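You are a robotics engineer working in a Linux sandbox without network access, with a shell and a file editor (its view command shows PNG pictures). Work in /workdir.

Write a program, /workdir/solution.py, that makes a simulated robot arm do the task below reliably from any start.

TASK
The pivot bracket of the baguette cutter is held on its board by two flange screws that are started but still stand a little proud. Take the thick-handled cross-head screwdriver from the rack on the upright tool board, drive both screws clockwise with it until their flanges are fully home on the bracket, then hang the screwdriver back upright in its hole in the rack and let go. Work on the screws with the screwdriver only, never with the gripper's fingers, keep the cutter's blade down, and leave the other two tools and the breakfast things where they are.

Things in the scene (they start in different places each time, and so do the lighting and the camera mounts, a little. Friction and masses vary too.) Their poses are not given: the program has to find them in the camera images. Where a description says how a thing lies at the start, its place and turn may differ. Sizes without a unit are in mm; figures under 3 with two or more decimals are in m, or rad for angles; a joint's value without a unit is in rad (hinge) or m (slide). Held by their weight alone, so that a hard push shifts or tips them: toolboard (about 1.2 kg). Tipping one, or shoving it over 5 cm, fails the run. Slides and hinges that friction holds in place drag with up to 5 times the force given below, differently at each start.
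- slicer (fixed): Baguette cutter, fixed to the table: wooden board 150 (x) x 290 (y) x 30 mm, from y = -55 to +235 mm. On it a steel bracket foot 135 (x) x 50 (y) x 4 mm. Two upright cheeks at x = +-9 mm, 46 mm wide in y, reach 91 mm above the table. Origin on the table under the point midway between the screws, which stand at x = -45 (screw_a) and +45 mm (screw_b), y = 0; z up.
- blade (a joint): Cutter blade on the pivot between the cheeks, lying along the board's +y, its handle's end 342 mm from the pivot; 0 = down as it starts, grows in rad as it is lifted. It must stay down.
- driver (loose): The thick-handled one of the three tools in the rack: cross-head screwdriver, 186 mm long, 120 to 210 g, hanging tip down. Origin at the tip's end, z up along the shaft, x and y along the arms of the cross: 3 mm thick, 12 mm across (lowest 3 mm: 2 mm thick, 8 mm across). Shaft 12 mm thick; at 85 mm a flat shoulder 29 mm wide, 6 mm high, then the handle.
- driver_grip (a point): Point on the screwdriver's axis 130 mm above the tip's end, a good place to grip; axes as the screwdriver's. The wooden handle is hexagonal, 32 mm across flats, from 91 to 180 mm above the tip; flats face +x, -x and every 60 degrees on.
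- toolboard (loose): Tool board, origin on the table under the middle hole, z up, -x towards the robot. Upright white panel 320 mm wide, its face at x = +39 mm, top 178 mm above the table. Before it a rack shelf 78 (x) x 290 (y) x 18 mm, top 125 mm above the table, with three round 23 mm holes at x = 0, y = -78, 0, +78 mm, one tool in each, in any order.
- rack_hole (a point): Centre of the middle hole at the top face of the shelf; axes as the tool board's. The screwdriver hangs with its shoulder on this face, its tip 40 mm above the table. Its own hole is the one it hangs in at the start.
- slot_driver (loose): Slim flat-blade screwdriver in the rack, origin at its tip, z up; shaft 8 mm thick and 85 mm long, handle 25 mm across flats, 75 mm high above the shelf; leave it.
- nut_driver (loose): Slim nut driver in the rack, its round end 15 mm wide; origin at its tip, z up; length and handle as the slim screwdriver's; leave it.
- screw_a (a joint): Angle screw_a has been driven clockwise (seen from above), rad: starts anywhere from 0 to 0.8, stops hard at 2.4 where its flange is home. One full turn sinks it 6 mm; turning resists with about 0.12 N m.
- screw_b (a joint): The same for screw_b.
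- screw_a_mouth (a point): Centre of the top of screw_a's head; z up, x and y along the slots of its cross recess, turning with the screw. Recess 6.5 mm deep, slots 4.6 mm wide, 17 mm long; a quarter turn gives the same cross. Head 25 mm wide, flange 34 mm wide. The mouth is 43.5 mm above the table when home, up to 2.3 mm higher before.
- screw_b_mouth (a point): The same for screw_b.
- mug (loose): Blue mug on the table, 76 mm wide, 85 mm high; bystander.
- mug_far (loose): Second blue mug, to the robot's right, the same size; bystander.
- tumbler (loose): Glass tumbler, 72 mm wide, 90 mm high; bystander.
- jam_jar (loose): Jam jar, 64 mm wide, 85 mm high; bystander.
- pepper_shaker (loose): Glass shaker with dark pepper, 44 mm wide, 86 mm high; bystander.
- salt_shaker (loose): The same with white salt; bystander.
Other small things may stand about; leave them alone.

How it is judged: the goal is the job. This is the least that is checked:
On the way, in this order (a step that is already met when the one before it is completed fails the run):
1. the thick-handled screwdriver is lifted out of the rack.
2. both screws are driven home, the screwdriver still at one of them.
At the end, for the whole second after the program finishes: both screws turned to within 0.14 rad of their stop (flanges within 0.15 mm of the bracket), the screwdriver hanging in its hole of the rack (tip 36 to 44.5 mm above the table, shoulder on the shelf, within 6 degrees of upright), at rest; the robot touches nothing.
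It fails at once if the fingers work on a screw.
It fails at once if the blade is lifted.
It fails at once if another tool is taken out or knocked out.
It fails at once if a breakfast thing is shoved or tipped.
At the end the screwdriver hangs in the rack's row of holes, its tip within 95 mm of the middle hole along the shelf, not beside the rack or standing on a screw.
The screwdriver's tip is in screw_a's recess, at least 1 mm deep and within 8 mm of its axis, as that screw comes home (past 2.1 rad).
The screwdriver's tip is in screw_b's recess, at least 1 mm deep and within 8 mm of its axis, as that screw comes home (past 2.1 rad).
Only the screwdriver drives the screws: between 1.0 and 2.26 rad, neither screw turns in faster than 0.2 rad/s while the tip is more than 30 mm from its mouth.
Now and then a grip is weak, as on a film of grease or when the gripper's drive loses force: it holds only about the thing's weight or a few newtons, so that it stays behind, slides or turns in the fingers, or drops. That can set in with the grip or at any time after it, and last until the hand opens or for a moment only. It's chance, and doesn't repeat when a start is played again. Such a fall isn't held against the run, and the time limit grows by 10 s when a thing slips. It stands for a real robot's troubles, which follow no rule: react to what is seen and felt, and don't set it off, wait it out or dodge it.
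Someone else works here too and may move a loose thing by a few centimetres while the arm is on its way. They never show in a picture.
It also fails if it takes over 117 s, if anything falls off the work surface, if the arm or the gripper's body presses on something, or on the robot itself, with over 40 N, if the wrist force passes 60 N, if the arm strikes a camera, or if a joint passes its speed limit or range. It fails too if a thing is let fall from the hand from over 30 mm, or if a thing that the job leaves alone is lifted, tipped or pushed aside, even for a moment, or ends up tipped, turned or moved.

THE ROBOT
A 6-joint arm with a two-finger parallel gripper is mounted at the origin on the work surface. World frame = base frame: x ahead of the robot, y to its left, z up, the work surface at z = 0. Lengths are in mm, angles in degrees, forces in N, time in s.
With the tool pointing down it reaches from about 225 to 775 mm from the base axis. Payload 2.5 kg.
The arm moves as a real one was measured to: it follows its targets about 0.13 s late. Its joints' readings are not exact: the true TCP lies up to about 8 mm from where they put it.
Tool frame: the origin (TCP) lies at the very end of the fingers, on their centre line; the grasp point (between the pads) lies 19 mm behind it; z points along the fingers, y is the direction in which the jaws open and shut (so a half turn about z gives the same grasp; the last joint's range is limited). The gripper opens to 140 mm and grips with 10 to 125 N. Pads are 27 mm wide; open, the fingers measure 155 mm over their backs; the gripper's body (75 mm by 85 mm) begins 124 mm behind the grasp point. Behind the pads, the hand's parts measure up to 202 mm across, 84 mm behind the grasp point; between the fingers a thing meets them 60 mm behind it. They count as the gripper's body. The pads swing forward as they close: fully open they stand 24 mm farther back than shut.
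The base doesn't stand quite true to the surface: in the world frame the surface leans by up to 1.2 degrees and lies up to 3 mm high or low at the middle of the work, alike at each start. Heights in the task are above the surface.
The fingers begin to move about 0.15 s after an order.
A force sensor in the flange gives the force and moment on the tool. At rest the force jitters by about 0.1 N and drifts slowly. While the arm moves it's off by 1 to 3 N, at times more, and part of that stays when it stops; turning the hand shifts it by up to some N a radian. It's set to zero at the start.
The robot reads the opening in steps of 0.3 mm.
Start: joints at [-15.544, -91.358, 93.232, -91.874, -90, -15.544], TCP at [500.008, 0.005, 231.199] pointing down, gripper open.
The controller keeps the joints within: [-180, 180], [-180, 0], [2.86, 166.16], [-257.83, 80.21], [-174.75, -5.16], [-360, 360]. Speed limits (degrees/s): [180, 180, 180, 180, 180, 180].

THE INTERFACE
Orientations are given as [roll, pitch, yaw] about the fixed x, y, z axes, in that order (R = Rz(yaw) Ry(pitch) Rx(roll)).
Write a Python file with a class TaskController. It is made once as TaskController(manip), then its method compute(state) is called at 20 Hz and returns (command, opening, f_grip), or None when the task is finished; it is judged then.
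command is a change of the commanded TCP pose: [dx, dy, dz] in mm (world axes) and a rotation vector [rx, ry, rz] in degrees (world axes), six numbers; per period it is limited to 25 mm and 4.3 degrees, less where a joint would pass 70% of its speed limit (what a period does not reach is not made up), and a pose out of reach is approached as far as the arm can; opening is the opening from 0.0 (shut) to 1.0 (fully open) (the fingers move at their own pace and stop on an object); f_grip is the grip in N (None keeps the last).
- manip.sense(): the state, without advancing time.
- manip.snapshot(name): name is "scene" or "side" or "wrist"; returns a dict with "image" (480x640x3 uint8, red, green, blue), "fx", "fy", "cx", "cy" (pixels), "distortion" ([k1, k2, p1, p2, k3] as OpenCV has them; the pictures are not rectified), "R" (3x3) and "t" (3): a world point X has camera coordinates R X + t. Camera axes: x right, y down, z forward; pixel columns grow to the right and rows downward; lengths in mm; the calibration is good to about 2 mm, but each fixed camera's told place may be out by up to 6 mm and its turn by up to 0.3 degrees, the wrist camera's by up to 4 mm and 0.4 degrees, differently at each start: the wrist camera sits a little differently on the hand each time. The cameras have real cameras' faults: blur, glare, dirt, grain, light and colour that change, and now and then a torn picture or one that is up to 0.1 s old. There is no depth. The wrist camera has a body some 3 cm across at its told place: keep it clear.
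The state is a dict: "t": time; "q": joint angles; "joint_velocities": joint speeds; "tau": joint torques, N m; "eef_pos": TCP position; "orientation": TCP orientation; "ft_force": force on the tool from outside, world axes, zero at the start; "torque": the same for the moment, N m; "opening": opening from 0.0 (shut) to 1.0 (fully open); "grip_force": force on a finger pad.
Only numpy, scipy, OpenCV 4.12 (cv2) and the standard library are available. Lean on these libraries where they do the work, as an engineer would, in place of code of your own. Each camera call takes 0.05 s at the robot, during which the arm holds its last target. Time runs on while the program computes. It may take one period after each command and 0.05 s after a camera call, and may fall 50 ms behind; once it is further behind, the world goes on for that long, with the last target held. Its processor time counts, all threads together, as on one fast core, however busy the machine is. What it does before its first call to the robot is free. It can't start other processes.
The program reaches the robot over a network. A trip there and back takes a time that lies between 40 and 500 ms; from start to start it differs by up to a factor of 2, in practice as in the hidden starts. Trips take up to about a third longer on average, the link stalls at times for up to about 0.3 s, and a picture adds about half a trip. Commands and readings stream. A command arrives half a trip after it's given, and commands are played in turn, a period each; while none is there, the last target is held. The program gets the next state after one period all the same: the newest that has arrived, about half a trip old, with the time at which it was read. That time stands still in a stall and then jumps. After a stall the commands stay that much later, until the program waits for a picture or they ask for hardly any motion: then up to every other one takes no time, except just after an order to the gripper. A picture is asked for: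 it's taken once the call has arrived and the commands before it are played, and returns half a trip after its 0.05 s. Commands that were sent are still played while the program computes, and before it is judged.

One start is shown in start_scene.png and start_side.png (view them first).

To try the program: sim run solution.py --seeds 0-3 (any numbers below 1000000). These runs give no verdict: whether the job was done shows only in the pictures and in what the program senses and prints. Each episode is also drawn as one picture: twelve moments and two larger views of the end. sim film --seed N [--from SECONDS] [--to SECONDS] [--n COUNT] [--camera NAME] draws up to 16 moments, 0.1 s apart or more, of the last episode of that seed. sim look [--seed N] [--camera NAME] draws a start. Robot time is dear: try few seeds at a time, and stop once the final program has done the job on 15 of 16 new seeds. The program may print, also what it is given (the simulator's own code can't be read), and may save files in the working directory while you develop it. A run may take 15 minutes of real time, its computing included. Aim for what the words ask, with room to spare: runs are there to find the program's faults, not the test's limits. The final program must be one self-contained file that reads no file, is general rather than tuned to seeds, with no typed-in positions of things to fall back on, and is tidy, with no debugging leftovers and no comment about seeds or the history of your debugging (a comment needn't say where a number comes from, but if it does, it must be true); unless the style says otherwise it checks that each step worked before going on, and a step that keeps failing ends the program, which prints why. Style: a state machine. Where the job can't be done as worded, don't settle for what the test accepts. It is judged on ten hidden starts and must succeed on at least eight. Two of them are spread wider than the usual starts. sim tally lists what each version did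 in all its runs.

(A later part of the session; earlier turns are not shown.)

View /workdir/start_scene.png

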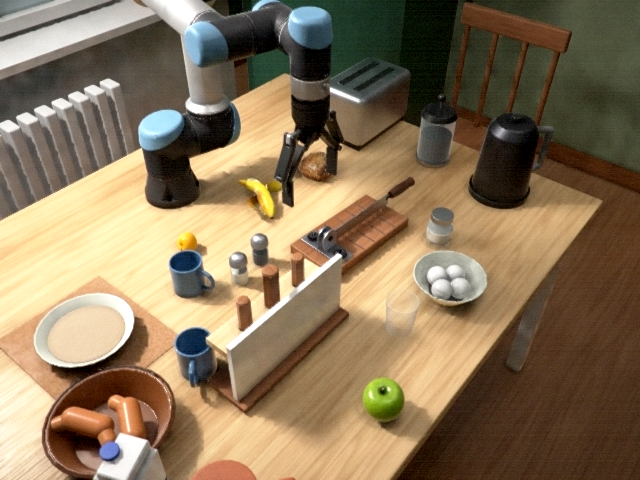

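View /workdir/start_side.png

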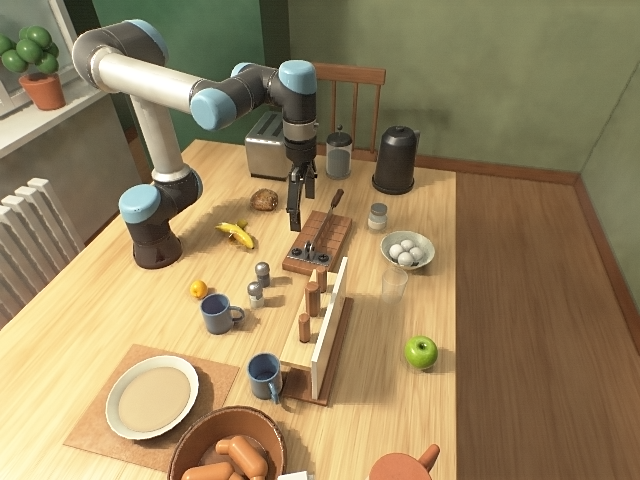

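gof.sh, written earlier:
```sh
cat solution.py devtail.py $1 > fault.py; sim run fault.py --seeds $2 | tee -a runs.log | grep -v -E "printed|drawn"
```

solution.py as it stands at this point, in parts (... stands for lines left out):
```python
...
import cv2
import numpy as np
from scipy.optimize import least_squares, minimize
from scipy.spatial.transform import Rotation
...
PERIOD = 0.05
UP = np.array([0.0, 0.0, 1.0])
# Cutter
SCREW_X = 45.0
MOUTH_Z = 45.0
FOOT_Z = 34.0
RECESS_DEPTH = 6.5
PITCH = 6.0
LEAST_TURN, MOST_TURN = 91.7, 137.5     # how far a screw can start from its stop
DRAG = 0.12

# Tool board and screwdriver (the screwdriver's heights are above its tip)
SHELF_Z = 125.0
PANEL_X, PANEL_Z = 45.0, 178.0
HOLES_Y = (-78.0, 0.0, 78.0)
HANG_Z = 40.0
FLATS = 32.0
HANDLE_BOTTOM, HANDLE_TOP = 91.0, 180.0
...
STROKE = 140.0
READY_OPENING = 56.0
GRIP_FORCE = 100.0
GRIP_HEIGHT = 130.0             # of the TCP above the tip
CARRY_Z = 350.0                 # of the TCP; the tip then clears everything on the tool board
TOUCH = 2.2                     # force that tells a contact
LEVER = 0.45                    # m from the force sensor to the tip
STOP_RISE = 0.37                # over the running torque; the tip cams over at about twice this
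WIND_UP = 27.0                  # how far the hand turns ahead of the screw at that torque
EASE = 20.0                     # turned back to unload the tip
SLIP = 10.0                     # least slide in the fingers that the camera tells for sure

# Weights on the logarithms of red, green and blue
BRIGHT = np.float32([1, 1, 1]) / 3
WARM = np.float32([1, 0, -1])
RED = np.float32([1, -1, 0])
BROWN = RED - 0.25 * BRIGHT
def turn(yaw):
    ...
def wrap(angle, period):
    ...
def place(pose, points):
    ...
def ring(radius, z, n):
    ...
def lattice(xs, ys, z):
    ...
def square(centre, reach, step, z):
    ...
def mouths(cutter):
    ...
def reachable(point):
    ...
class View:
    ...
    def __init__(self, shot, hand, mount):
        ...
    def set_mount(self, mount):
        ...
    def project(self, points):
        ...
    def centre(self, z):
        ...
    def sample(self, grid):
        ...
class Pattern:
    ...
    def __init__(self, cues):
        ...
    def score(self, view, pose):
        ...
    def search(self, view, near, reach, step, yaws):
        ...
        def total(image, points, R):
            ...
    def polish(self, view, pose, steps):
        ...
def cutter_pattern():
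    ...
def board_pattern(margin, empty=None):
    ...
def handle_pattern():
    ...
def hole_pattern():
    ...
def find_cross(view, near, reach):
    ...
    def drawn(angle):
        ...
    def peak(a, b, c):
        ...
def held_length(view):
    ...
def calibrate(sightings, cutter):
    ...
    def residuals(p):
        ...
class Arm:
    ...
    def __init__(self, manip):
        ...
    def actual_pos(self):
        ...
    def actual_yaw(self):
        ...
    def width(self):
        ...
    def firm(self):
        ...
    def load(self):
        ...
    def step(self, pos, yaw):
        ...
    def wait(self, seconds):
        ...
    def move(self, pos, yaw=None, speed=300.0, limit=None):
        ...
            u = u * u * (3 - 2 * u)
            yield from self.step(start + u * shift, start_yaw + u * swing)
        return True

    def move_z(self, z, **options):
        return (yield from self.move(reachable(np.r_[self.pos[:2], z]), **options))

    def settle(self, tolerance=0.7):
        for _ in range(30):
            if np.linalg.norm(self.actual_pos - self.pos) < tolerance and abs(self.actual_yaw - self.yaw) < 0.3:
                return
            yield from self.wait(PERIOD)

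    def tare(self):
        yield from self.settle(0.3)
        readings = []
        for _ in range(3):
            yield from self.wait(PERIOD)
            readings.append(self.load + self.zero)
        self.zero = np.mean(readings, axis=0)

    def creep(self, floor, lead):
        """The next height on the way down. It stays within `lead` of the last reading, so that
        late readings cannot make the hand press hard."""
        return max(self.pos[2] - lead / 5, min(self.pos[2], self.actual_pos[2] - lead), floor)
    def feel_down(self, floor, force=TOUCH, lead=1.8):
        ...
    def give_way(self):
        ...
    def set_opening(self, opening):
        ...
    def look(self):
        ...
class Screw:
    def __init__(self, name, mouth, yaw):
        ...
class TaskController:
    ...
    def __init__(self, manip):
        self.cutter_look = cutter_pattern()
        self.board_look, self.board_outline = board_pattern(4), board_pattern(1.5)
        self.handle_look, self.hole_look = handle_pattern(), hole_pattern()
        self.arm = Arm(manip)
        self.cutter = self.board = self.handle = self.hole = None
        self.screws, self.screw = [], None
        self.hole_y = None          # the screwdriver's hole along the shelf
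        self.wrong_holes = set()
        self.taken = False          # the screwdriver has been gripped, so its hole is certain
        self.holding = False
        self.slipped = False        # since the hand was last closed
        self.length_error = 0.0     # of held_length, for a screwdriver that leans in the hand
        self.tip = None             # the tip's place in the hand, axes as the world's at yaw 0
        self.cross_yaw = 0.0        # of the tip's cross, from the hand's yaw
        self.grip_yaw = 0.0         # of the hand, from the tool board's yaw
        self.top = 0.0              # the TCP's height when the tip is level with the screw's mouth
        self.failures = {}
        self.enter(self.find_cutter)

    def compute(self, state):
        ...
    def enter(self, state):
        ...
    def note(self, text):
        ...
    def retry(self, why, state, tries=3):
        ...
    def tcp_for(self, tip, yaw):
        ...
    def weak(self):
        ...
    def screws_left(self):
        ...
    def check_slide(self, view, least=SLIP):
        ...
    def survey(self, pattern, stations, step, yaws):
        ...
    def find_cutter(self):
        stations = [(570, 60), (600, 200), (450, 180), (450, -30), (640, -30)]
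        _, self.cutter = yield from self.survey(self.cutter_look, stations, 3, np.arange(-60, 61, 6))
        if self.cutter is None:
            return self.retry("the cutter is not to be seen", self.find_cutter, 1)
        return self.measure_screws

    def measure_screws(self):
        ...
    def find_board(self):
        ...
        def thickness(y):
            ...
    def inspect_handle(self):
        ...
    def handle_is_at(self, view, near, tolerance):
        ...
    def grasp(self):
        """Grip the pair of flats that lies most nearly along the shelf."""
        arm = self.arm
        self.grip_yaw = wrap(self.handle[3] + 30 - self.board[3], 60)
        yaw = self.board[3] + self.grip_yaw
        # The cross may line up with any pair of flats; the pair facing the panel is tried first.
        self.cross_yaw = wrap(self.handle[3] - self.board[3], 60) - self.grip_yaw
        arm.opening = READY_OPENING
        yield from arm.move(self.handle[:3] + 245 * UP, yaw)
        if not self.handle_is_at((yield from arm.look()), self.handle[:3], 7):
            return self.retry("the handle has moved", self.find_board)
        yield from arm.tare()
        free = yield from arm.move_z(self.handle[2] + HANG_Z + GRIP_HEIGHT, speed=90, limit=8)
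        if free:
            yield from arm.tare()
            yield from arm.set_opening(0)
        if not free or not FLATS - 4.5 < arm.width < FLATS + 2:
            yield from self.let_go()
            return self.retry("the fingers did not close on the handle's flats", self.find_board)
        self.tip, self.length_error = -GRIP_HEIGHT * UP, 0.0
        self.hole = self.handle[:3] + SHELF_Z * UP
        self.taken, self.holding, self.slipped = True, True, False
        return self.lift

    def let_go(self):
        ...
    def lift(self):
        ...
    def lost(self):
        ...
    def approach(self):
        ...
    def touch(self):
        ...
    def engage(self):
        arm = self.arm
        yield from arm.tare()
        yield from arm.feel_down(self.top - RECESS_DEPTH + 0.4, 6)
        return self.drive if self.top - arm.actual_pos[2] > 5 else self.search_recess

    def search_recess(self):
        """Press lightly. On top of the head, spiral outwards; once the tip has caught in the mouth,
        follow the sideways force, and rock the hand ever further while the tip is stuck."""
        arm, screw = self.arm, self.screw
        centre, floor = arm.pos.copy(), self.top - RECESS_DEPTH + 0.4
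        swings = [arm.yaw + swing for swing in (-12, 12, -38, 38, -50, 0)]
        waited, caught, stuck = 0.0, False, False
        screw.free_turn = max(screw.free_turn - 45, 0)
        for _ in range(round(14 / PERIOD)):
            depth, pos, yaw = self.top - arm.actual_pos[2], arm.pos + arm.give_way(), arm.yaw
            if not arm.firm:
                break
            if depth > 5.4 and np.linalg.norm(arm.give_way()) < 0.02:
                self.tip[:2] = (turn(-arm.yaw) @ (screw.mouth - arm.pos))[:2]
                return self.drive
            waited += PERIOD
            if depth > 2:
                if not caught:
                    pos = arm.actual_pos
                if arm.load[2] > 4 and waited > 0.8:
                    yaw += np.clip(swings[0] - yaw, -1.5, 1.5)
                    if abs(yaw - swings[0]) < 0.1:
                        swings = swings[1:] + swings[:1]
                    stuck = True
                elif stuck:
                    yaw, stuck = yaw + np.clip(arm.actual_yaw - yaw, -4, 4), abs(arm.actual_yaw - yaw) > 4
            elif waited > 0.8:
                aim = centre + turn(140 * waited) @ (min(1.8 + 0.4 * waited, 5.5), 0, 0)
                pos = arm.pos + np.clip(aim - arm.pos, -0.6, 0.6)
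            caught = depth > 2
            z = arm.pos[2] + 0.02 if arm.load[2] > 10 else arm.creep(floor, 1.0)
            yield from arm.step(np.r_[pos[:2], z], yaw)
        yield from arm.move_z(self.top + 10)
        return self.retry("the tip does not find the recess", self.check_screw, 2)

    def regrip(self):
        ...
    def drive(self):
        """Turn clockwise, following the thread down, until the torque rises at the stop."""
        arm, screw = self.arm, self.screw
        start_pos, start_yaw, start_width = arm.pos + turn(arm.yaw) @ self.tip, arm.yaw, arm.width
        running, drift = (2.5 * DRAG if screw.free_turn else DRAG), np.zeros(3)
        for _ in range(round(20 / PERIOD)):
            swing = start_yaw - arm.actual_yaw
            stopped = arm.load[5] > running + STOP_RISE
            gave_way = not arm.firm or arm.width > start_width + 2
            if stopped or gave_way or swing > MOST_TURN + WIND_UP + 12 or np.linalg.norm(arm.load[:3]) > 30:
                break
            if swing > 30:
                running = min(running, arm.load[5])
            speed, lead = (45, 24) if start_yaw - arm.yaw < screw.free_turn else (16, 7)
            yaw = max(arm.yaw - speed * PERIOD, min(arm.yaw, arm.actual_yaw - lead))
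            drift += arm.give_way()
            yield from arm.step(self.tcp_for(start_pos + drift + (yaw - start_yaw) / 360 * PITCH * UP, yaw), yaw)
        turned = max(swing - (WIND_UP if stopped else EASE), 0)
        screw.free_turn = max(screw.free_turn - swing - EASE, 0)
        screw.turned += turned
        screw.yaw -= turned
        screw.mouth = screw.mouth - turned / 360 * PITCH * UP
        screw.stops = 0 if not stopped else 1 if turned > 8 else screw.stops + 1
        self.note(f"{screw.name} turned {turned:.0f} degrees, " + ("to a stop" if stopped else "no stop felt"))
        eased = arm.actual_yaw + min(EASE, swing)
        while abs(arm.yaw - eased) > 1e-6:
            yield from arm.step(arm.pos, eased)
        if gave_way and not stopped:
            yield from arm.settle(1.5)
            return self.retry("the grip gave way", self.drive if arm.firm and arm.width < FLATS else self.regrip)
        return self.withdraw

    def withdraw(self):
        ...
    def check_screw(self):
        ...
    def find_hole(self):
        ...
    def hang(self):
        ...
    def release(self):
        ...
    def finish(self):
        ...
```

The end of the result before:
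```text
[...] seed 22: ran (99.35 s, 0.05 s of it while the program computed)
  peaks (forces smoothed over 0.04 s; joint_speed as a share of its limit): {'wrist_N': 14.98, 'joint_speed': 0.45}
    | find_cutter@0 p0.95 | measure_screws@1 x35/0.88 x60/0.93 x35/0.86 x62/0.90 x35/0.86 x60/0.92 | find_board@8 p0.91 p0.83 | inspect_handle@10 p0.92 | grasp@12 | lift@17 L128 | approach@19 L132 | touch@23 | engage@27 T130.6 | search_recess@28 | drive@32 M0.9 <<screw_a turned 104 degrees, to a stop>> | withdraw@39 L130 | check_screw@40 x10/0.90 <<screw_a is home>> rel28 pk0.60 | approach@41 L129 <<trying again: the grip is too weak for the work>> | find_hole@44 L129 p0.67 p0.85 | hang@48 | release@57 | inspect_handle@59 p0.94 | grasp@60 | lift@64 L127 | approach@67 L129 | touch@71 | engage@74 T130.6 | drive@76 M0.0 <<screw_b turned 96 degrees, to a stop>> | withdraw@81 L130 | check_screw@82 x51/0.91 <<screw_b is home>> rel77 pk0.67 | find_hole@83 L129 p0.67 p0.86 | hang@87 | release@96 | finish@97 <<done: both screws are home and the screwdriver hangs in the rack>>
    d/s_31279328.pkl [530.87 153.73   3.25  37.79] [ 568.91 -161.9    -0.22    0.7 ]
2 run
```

```bash
cd /workdir; python3 - <<'E'
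s=open('solution.py').read()
def rep(a,b):
    global s
    assert s.count(a)==1,a
    s=s.replace(a,b)
rep("808.0","805.0")
rep("np.arange(-60, 61, 6)","np.arange(-72, 73, 6)")
rep("DRAG = 0.12\n","DRAG = 0.12                     # torque that turns a screw\n")
rep('''    def settle(self, tolerance=0.7):
''','''    def settle(self, tolerance=0.7):
        """Wait for the hand to arrive; make up what the controller has cut from a move, if anything."""
''')
rep('''                return
            yield from self.wait(PERIOD)

    def tare''','''                return
            yield from self.wait(PERIOD)
        if np.linalg.norm(self.actual_pos - self.pos) > 2.5 or abs(self.actual_yaw - self.yaw) > 1:
            pos, yaw = self.pos, self.yaw
            self.pos, self.yaw = self.actual_pos, self.actual_yaw
            yield from self.move(pos, yaw, speed=60, limit=15)
            yield from self.wait(0.5)

    def tare''')
rep('''        self.failures = {}
''','''        self.running = DRAG         # the torque read while the screw turns freely
        self.failures = {}
''')
rep('''        yield from arm.tare()
        yield from arm.feel_down(self.top - RECESS_DEPTH + 0.4, 6)
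''','''        yield from arm.tare()
        self.running = 2.5 * DRAG if self.screw.free_turn > 50 else DRAG
        yield from arm.feel_down(self.top - RECESS_DEPTH + 0.4, 6)
''')
rep("        running, drift = (2.5 * DRAG if screw.free_turn else DRAG), np.zeros(3)\n","        drift = np.zeros(3)\n")
rep("> running + STOP_RISE","> self.running + STOP_RISE")
rep("running = min(running, arm.load[5])","self.running = min(self.running, arm.load[5])")
rep('''        yield from arm.move_z(self.top + 10)
''','''        screw.stops = 0
        yield from arm.move_z(self.top + 10)
''')
s=s.replace("RECESS_DEPTH + 0.4","SEATED").replace("SLIP = 10.0","SEATED = RECESS_DEPTH - 0.4     # the tip's depth while driving\nSLIP = 10.0")
open('solution.py','w').write(s)
E
cat > f3.py <<'E'
    # faults: handle belief 30 mm off at first grasp; the hand comes up empty at the first lift
    def grasp(s):
        if not hasattr(s,'f1'): s.f1=1; s.handle[:2]+=(-20,22)
        return (yield from super().grasp())
    def lift(s):
        if not hasattr(s,'f2'):
            s.f2=1; s.arm.opening=36; yield from s.arm.wait(.4); yield from s.arm.move_z(s.arm.pos[2]+75); s.arm.opening=0; yield from s.arm.wait(2)
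        return (yield from super().lift())
E
bash gof.sh f3.py 23; sed -n '/^class TaskController/,$p' solution.py
```

```text
seed 23: ran (89.83 s, 0.06 s of it while the program computed)
  peaks (forces smoothed over 0.04 s; joint_speed as a share of its limit): {'wrist_N': 16.49, 'joint_speed': 0.47}
    | find_cutter@0 p0.88 | measure_screws@1 x60/0.90 x-0/0.92 x59/0.94 x0/0.84 x58/0.91 x0/0.91 | find_board@8 p0.86 p0.78 | inspect_handle@10 p0.95 | grasp@12 <<trying again: the handle has moved>> | find_board@13 p0.87 p0.79 | inspect_handle@15 p0.94 | grasp@17 | lift@21 <<trying again: the screwdriver left the hand>> | lost@23 | find_board@23 p0.87 p0.79 | inspect_handle@24 p0.95 | grasp@26 | lift@30 L133 <<trying again: the screwdriver did not come along>> | inspect_handle@35 p0.95 | grasp@36 | lift@40 L133 | approach@42 L132 | touch@47 | engage@49 T132.5 | drive@52 M0.0 <<screw_a turned 107 degrees, to a stop>> | withdraw@57 L133 | check_screw@58 x40/0.87 <<screw_a is home>> rel29 pk0.46 | approach@59 L132 | touch@63 | engage@66 T131.7 | drive@68 M0.1 <<screw_b turned 98 degrees, to a stop>> | withdraw@72 L134 | check_screw@73 x81/0.90 <<screw_b is home>> rel77 pk0.60 | find_hole@75 L131 p0.94 p0.97 | hang@78 | release@86 | finish@88 <<done: both screws are home and the screwdriver hangs in the rack>>
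    d/s_03730558.pkl [464.79 158.8    7.01 -21.8 ] [ 540.96 -250.35    5.13   -1.14]
1 run
class TaskController:
    """A state machine: each state is a generator that yields commands and returns the next state.

    find_cutter > measure_screws > find_board > inspect_handle > grasp > lift
    > for each screw (approach > touch > engage > drive > withdraw > check_screw)
    > find_hole > hang > release > finish.
    Detours: search_recess if the tip misses; regrip if the grip fails with the tip in a screw; back to
    the rack for a new grip if it fails elsewhere; lost if the hand is suddenly empty.
    """

    def __init__(self, manip):
        self.cutter_look = cutter_pattern()
        self.board_look, self.board_outline = board_pattern(4), board_pattern(1.5)
        self.handle_look, self.hole_look = handle_pattern(), hole_pattern()
        self.arm = Arm(manip)
        self.cutter = self.board = self.handle = self.hole = None
        self.screws, self.screw = [], None
        self.hole_y = None          # the screwdriver's hole along the shelf
        self.wrong_holes = set()
        self.taken = False          # the screwdriver has been gripped, so its hole is certain
        self.holding = False
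        self.slipped = False        # since the hand was last closed
        self.length_error = 0.0     # of held_length, for a screwdriver that leans in the hand
        self.tip = None             # the tip's place in the hand, axes as the world's at yaw 0
        self.cross_yaw = 0.0        # of the tip's cross, from the hand's yaw
        self.grip_yaw = 0.0         # of the hand, from the tool board's yaw
        self.top = 0.0              # the TCP's height when the tip is level with the screw's mouth
        self.running = DRAG         # the torque read while the screw turns freely
        self.failures = {}
        self.enter(self.find_cutter)

    def compute(self, state):
        self.arm.state = state
        if self.holding and self.arm.width < FLATS / 2:
            self.holding = False
            self.enter(self.retry("the screwdriver left the hand", self.lost))
        self.arm.gentle = self.holding and self.weak
        while self.steps is not None:
            try:
                return next(self.steps)
            except StopIteration as end:
                self.enter(end.value)
        return None

    def enter(self, state):
        self.steps = state and state()
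        if state:
            self.note(state.__name__)

    def note(self, text):
        print(f"{self.arm.state['t']:6.1f} s  {text}")

    def retry(self, why, state, tries=3):
        """The state to go on with after a failed check, or the end if it keeps failing."""
        self.failures[why] = self.failures.get(why, 0) + 1
        if self.failures[why] > tries:
            self.note(f"giving up: {why}")
            return None
        self.note(f"trying again: {why}")
        return state

    def tcp_for(self, tip, yaw):
        return tip - turn(yaw) @ self.tip

    @property
    def weak(self):
        return self.slipped or not self.arm.firm

    @property
    def screws_left(self):
        return [screw for screw in self.screws if not screw.home]

    def check_slide(self, view, least=SLIP):
        """How far the screwdriver seems to have slid down in the fingers; from `least` on it is a slip."""
        slide = held_length(view) - self.length_error + self.tip[2]
        if slide >= least:
            self.note(f"the screwdriver slid by {slide:.0f} mm")
            self.tip[2] -= slide
            self.slipped = True
        return slide

    def survey(self, pattern, stations, step, yaws):
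        """Look down from one station after another; a half-seen thing gets a look of its own."""
        for station in stations:
            for _ in range(2):
                yield from self.arm.move(reachable(np.r_[station, 420.0]), 0.0, 400)
                view = yield from self.arm.look()
                pose = pattern.search(view, np.r_[view.centre(100)[:2], 0], 270, step, yaws)
                pose, score = pattern.polish(view, pose, [2, 2, 0, 2])
                if score > 0.72:
                    return view, pose
                station = pose[:2] - (40, 15)
                if score < 0.52 or not 350 < np.linalg.norm(station) < 740:
                    break
        return None, None

    # ------------------------------------------------------------ finding things

    def find_cutter(self):
        stations = [(570, 60), (600, 200), (450, 180), (450, -30), (640, -30)]
        _, self.cutter = yield from self.survey(self.cutter_look, stations, 3, np.arange(-72, 73, 6))
        if self.cutter is None:
            return self.retry("the cutter is not to be seen", self.find_cutter, 1)
        return self.measure_screws

    def measure_screws(self):
        """See the recesses at several turns of the hand, which tells the camera's mount as well."""
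        arm, sightings, yaws = self.arm, [], ([], [])
        for count, (yaw, aside) in enumerate(((-50, 0), (0, 0), (50, 0), (75, 20), (20, 20), (-35, 20)), 1):
            yield from arm.move(np.r_[self.cutter[:2], 210] + (0, aside, 0), yaw)
            view = yield from arm.look()
            for k, mouth in enumerate(mouths(self.cutter)):
                centre, cross_yaw, score = find_cross(view, mouth, 11)
                if score > 0.65:
                    sightings.append((view, k, view.project(centre)))
                    yaws[k].append(cross_yaw)
            if count < 3 or min(map(len, yaws)) < 2 or len(sightings) < 5:
                continue
            cutter, mount, errors = calibrate(sightings, self.cutter)
            if np.percentile(errors, 70) < 0.7:
                self.cutter, arm.mount = cutter, mount
                self.screws = [Screw(name, mouth, seen[0] + np.median(wrap(np.array(seen) - seen[0], 90)))
                               for name, mouth, seen in zip(("screw_a", "screw_b"), mouths(cutter), yaws)]
                yield from arm.move_z(260, yaw=0.7 * yaw)
                return self.find_board
        return self.retry("the screws' recesses are not to be made out", self.find_cutter, 1)

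    def find_board(self):
        stations = [(600, -200), (660, -150), (600, -330), (470, -330), (470, -150)]
        self.arm.opening = STROKE
        view, board = yield from self.survey(self.board_look, stations, 4, np.arange(-50, 51, 2.5))
        if board is None:
            return self.retry("the tool board is not to be seen", self.find_board, 1)
        board, _ = self.board_outline.polish(view, board, [1, 1, 3, 0.5])
        if self.board is None or np.linalg.norm(board[:2] - self.board[:2]) > 8 or len(self.wrong_holes) == 3:
            self.wrong_holes.clear()
        self.board = board

        def thickness(y):
            pose = self.handle_look.search(view, place(board, (0, y, 0)), 6, 1, range(0, 60, 10))
            return self.handle_look.score(view, pose)

        if not self.taken:
            self.hole_y = max((y for y in HOLES_Y if y not in self.wrong_holes), key=thickness)
        return self.inspect_handle

    def inspect_handle(self):
        """With the camera straight over the handle, measure its place and the turn of its flats."""
        arm = self.arm
        yield from arm.move(place(self.board, (-70, self.hole_y - 18, 260)), self.board[3])
        view = yield from arm.look()
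        pose = self.handle_look.search(view, place(self.board, (0, self.hole_y, 0)), 14, 0.7, range(0, 60, 6))
        self.handle, score = self.handle_look.polish(view, pose, [0.5, 0.5, 4, 3])
        if score < 0.55 and self.taken:
            return self.retry("the screwdriver is not in its hole", self.find_board, 1)
        if score < 0.55:
            self.wrong_holes.add(self.hole_y)
            return self.retry("the thick handle is not in this hole", self.find_board, 4)
        self.handle[2] = (self.board[2] + self.handle[2]) / 2 + 1
        return self.grasp if self.screws_left else self.finish

    def handle_is_at(self, view, near, tolerance):
        pose = self.handle_look.search(view, near, 16, 1, range(0, 60, 6))
        return self.handle_look.score(view, pose) > 0.35 and np.linalg.norm(pose[:2] - near[:2]) < tolerance

    # ------------------------------------------------------------ taking the screwdriver

    def grasp(self):
        """Grip the pair of flats that lies most nearly along the shelf."""
        arm = self.arm
        self.grip_yaw = wrap(self.handle[3] + 30 - self.board[3], 60)
        yaw = self.board[3] + self.grip_yaw
        # The cross may line up with any pair of flats; the pair facing the panel is tried first.
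        self.cross_yaw = wrap(self.handle[3] - self.board[3], 60) - self.grip_yaw
        arm.opening = READY_OPENING
        yield from arm.move(self.handle[:3] + 245 * UP, yaw)
        if not self.handle_is_at((yield from arm.look()), self.handle[:3], 7):
            return self.retry("the handle has moved", self.find_board)
        yield from arm.tare()
        free = yield from arm.move_z(self.handle[2] + HANG_Z + GRIP_HEIGHT, speed=90, limit=8)
        if free:
            yield from arm.tare()
            yield from arm.set_opening(0)
        if not free or not FLATS - 4.5 < arm.width < FLATS + 2:
            yield from self.let_go()
            return self.retry("the fingers did not close on the handle's flats", self.find_board)
        self.tip, self.length_error = -GRIP_HEIGHT * UP, 0.0
        self.hole = self.handle[:3] + SHELF_Z * UP
        self.taken, self.holding, self.slipped = True, True, False
        return self.lift

    def let_go(self):
        self.holding = False
        yield from self.arm.set_opening(READY_OPENING)
        yield from self.arm.move_z(self.board[2] + 255)

    def lift(self):
        """Check that the screwdriver comes along while its shaft is still in the hole."""
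        arm = self.arm
        start = arm.pos[2]
        yield from arm.move_z(start + 28)
        # The hole's rim shows right beside the handle here, so only a long slide counts.
        self.check_slide((yield from arm.look()), 1.6 * SLIP)
        if self.weak:
            hanging = start - self.tip[2] - GRIP_HEIGHT
            yield from arm.move_z(min(arm.pos[2], hanging + 5))
            yield from arm.tare()
            yield from arm.feel_down(hanging - 4)
            yield from self.let_go()
            return self.retry("the screwdriver did not come along", self.inspect_handle)
        yield from arm.move_z(CARRY_Z, speed=220)
        if self.weak:
            return self.retry("the grip is weak over the rack", self.hang)
        if arm.pos[2] < CARRY_Z - 5:
            yield from arm.move(reachable(place(self.board, (-70, self.hole_y, CARRY_Z))))
        return self.approach

    def lost(self):
        """The hand is empty: the job can go on if the screwdriver stayed in the rack or fell back in."""
        yield from self.arm.move_z(max(self.arm.pos[2], 280))
        return self.find_board

    # ------------------------------------------------------------ one screw

    def approach(self):
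        """Bring the tip, its cross lined up with the recess, over the screw's head beside the slots."""
        arm = self.arm
        self.screw = screw = self.screws_left[0]
        yaw = 40 + wrap(screw.yaw - self.cross_yaw - 40, 90)
        spot = screw.mouth + turn(screw.yaw + 45) @ (8.5, 0, 0)
        yield from arm.move(reachable(np.r_[self.tcp_for(spot, yaw)[:2], arm.pos[2]]), yaw)
        yield from arm.move(self.tcp_for(spot + 45 * UP, yaw))
        slide = self.check_slide((yield from arm.look()))
        if self.weak:
            return self.retry("the grip is too weak for the work", self.find_hole)
        yield from arm.move(self.tcp_for(spot + (7 + max(slide, 0)) * UP, yaw), speed=120)
        return self.touch

    def touch(self):
        """Feel the height of the head, from which the depth in the recess is counted."""
        arm, screw = self.arm, self.screw
        yield from arm.tare()
        if not (yield from arm.feel_down(screw.mouth[2] - self.tip[2] - 11)):
            return self.retry("the tip did not meet the screw's head", self.find_hole, 2)
        self.top = arm.actual_pos[2] + 0.15
        self.tip[2] = screw.mouth[2] - self.top
        yield from arm.move_z(self.top + 1.5)
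        yield from arm.move(self.tcp_for(screw.mouth + UP, arm.yaw))
        return self.engage

    def engage(self):
        arm = self.arm
        yield from arm.tare()
        self.running = 2.5 * DRAG if self.screw.free_turn > 50 else DRAG
        yield from arm.feel_down(self.top - SEATED, 6)
        return self.drive if self.top - arm.actual_pos[2] > 5 else self.search_recess

    def search_recess(self):
        """Press lightly. On top of the head, spiral outwards; once the tip has caught in the mouth,
        follow the sideways force, and rock the hand ever further while the tip is stuck."""
        arm, screw = self.arm, self.screw
        centre, floor = arm.pos.copy(), self.top - SEATED
        swings = [arm.yaw + swing for swing in (-12, 12, -38, 38, -50, 0)]
        waited, caught, stuck = 0.0, False, False
        screw.free_turn = max(screw.free_turn - 45, 0)
        for _ in range(round(14 / PERIOD)):
            depth, pos, yaw = self.top - arm.actual_pos[2], arm.pos + arm.give_way(), arm.yaw
            if not arm.firm:
                break
            if depth > 5.4 and np.linalg.norm(arm.give_way()) < 0.02:
                self.tip[:2] = (turn(-arm.yaw) @ (screw.mouth - arm.pos))[:2]
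                return self.drive
            waited += PERIOD
            if depth > 2:
                if not caught:
                    pos = arm.actual_pos
                if arm.load[2] > 4 and waited > 0.8:
                    yaw += np.clip(swings[0] - yaw, -1.5, 1.5)
                    if abs(yaw - swings[0]) < 0.1:
                        swings = swings[1:] + swings[:1]
                    stuck = True
                elif stuck:
                    yaw, stuck = yaw + np.clip(arm.actual_yaw - yaw, -4, 4), abs(arm.actual_yaw - yaw) > 4
            elif waited > 0.8:
                aim = centre + turn(140 * waited) @ (min(1.8 + 0.4 * waited, 5.5), 0, 0)
                pos = arm.pos + np.clip(aim - arm.pos, -0.6, 0.6)
            caught = depth > 2
            z = arm.pos[2] + 0.02 if arm.load[2] > 10 else arm.creep(floor, 1.0)
            yield from arm.step(np.r_[pos[:2], z], yaw)
        screw.stops = 0
        yield from arm.move_z(self.top + 10)
        return self.retry("the tip does not find the recess", self.check_screw, 2)

    def regrip(self):
        """Stand the screwdriver in the recess and grip it anew, quickly, before it can topple."""
        arm, screw = self.arm, self.screw
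        yield from arm.feel_down(arm.pos[2] - 1.5, 3, 1.0)
        yield from arm.step(np.r_[arm.pos[:2], arm.actual_pos[2]], arm.yaw)
        arm.opening = FLATS + 7
        yield from arm.wait(0.2)
        self.slipped = False
        yield from arm.set_opening(0)
        yield from arm.move_z(arm.pos[2] + 0.4)
        self.tip[2] = screw.mouth[2] - SEATED - arm.pos[2]
        self.length_error = held_length((yield from arm.look())) + self.tip[2]
        if not arm.firm:
            return self.retry("the new grip is weak", self.regrip, 2)
        return self.withdraw if screw.stops else self.drive

    def drive(self):
        """Turn clockwise, following the thread down, until the torque rises at the stop."""
        arm, screw = self.arm, self.screw
        start_pos, start_yaw, start_width = arm.pos + turn(arm.yaw) @ self.tip, arm.yaw, arm.width
        drift = np.zeros(3)
        for _ in range(round(20 / PERIOD)):
            swing = start_yaw - arm.actual_yaw
            stopped = arm.load[5] > self.running + STOP_RISE
            gave_way = not arm.firm or arm.width > start_width + 2
            if stopped or gave_way or swing > MOST_TURN + WIND_UP + 12 or np.linalg.norm(arm.load[:3]) > 30:
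                break
            if swing > 30:
                self.running = min(self.running, arm.load[5])
            speed, lead = (45, 24) if start_yaw - arm.yaw < screw.free_turn else (16, 7)
            yaw = max(arm.yaw - speed * PERIOD, min(arm.yaw, arm.actual_yaw - lead))
            drift += arm.give_way()
            yield from arm.step(self.tcp_for(start_pos + drift + (yaw - start_yaw) / 360 * PITCH * UP, yaw), yaw)
        turned = max(swing - (WIND_UP if stopped else EASE), 0)
        screw.free_turn = max(screw.free_turn - swing - EASE, 0)
        screw.turned += turned
        screw.yaw -= turned
        screw.mouth = screw.mouth - turned / 360 * PITCH * UP
        screw.stops = 0 if not stopped else 1 if turned > 8 else screw.stops + 1
        self.note(f"{screw.name} turned {turned:.0f} degrees, " + ("to a stop" if stopped else "no stop felt"))
        eased = arm.actual_yaw + min(EASE, swing)
        while abs(arm.yaw - eased) > 1e-6:
            yield from arm.step(arm.pos, eased)
        if gave_way and not stopped:
            yield from arm.settle(1.5)
            return self.retry("the grip gave way", self.drive if arm.firm and arm.width < FLATS else self.regrip)
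        return self.withdraw

    def withdraw(self):
        """Pull the tip a little out of the recess and check that the screwdriver comes along."""
        arm = self.arm
        if not arm.firm:
            return self.retry("the grip is too weak to lift the screwdriver", self.regrip)
        seated = arm.pos[2]
        yield from arm.move_z(seated + 19, speed=60)
        slide = self.check_slide((yield from arm.look()))
        if slide >= SLIP:
            yield from arm.tare()
            yield from arm.feel_down(seated, 6, 2.2)
            self.tip[2] = self.screw.mouth[2] - RECESS_DEPTH - arm.actual_pos[2]
            return self.retry("the screwdriver stayed in the screw", self.regrip)
        return self.check_screw

    def check_screw(self):
        """A screw is home if it stopped after a full drive and its cross has turned along with the
        hand, or if it stopped twice at the same place."""
        arm, screw = self.arm, self.screw
        hand_yaw = arm.yaw
        yaw = min(hand_yaw + 45, 40)
        yield from arm.move(self.tcp_for(screw.mouth + 70 * UP, yaw) - turn(yaw) @ (12, 0, 0), yaw)
        _, cross_yaw, score = find_cross((yield from arm.look()), screw.mouth, 3)
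        error = wrap(cross_yaw - screw.yaw, 90) if score > 0.7 else 0.0
        screw.yaw += error
        screw.turned -= error
        tip_yaw = screw.yaw - hand_yaw - (WIND_UP - EASE)
        if screw.stops and abs(wrap(tip_yaw - self.cross_yaw, 90)) > 12:
            self.cross_yaw = tip_yaw
        full = abs(error) < 30 and LEAST_TURN - 10 < screw.turned < MOST_TURN + 10
        screw.home = screw.stops > 1 or (screw.stops == 1 and full)
        if not screw.home:
            return self.retry(f"{screw.name} is not sure to be home", self.approach)
        self.note(f"{screw.name} is home")
        return self.approach if self.screws_left else self.find_hole

    # ------------------------------------------------------------ hanging it back

    def find_hole(self):
        """Find the tool board anew, since it may have been moved, and the empty hole in it."""
        arm = self.arm
        height = CARRY_Z - self.tip[2] - GRIP_HEIGHT
        yield from arm.move_z(height, yaw=arm.yaw + np.clip(self.board[3] - arm.yaw, -40, 40))
        yield from arm.move(reachable(place(self.board, (-60, 0.7 * self.hole_y, height))), self.board[3])
        view = yield from arm.look()
        self.check_slide(view)
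        pattern = board_pattern(4, self.hole_y)
        board = pattern.search(view, self.board[:3], 72, 4, self.board[3] + np.arange(-25, 26, 2.5))
        board, board_score = pattern.polish(view, board, [2, 2, 0, 1])
        hole = self.hole_look.search(view, place(board, (0, self.hole_y, 0)), 14, 1, [0])
        hole, hole_score = self.hole_look.polish(view, hole, [0.5, 0.5, 0, 0])
        if board_score > 0.45:
            self.board = board
        if board_score < 0.45 or hole_score < 0.5:
            return self.retry("the empty hole is not to be seen", self.find_hole)
        self.hole = np.r_[hole[:2], self.handle[2] + SHELF_Z]
        return self.hang

    def hang(self):
        arm = self.arm
        yaw = self.board[3] + self.grip_yaw
        yield from arm.move(reachable(np.r_[self.tcp_for(self.hole, yaw)[:2], arm.pos[2]]), yaw)
        yield from arm.move(self.tcp_for(self.hole + 9 * UP, yaw), speed=200)
        yield from arm.tare()
        hanging = self.tcp_for(self.hole + (HANG_Z - SHELF_Z) * UP, yaw)[2]
        blocked = yield from arm.feel_down(arm.pos[2] - 16, 3, 2.6)
        if blocked or not (yield from arm.move_z(hanging + 8, speed=100, limit=10)):
            return self.retry("the tip did not go into the hole", self.find_hole)
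        yield from arm.tare()
        yield from arm.feel_down(hanging - 12, TOUCH, 2.2)
        yield from arm.step(np.r_[arm.pos[:2], arm.actual_pos[2]], yaw)
        return self.release

    def release(self):
        yield from self.let_go()
        if self.screws_left:
            return self.inspect_handle
        if not self.handle_is_at((yield from self.arm.look()), self.hole - SHELF_Z * UP, 9):
            return self.retry("the handle is not seen over its hole", self.inspect_handle, 1)
        return self.finish

    def finish(self):
        yield from self.arm.wait(0.2)
        self.note("done: both screws are home and the screwdriver hangs in the rack")
        return None
```

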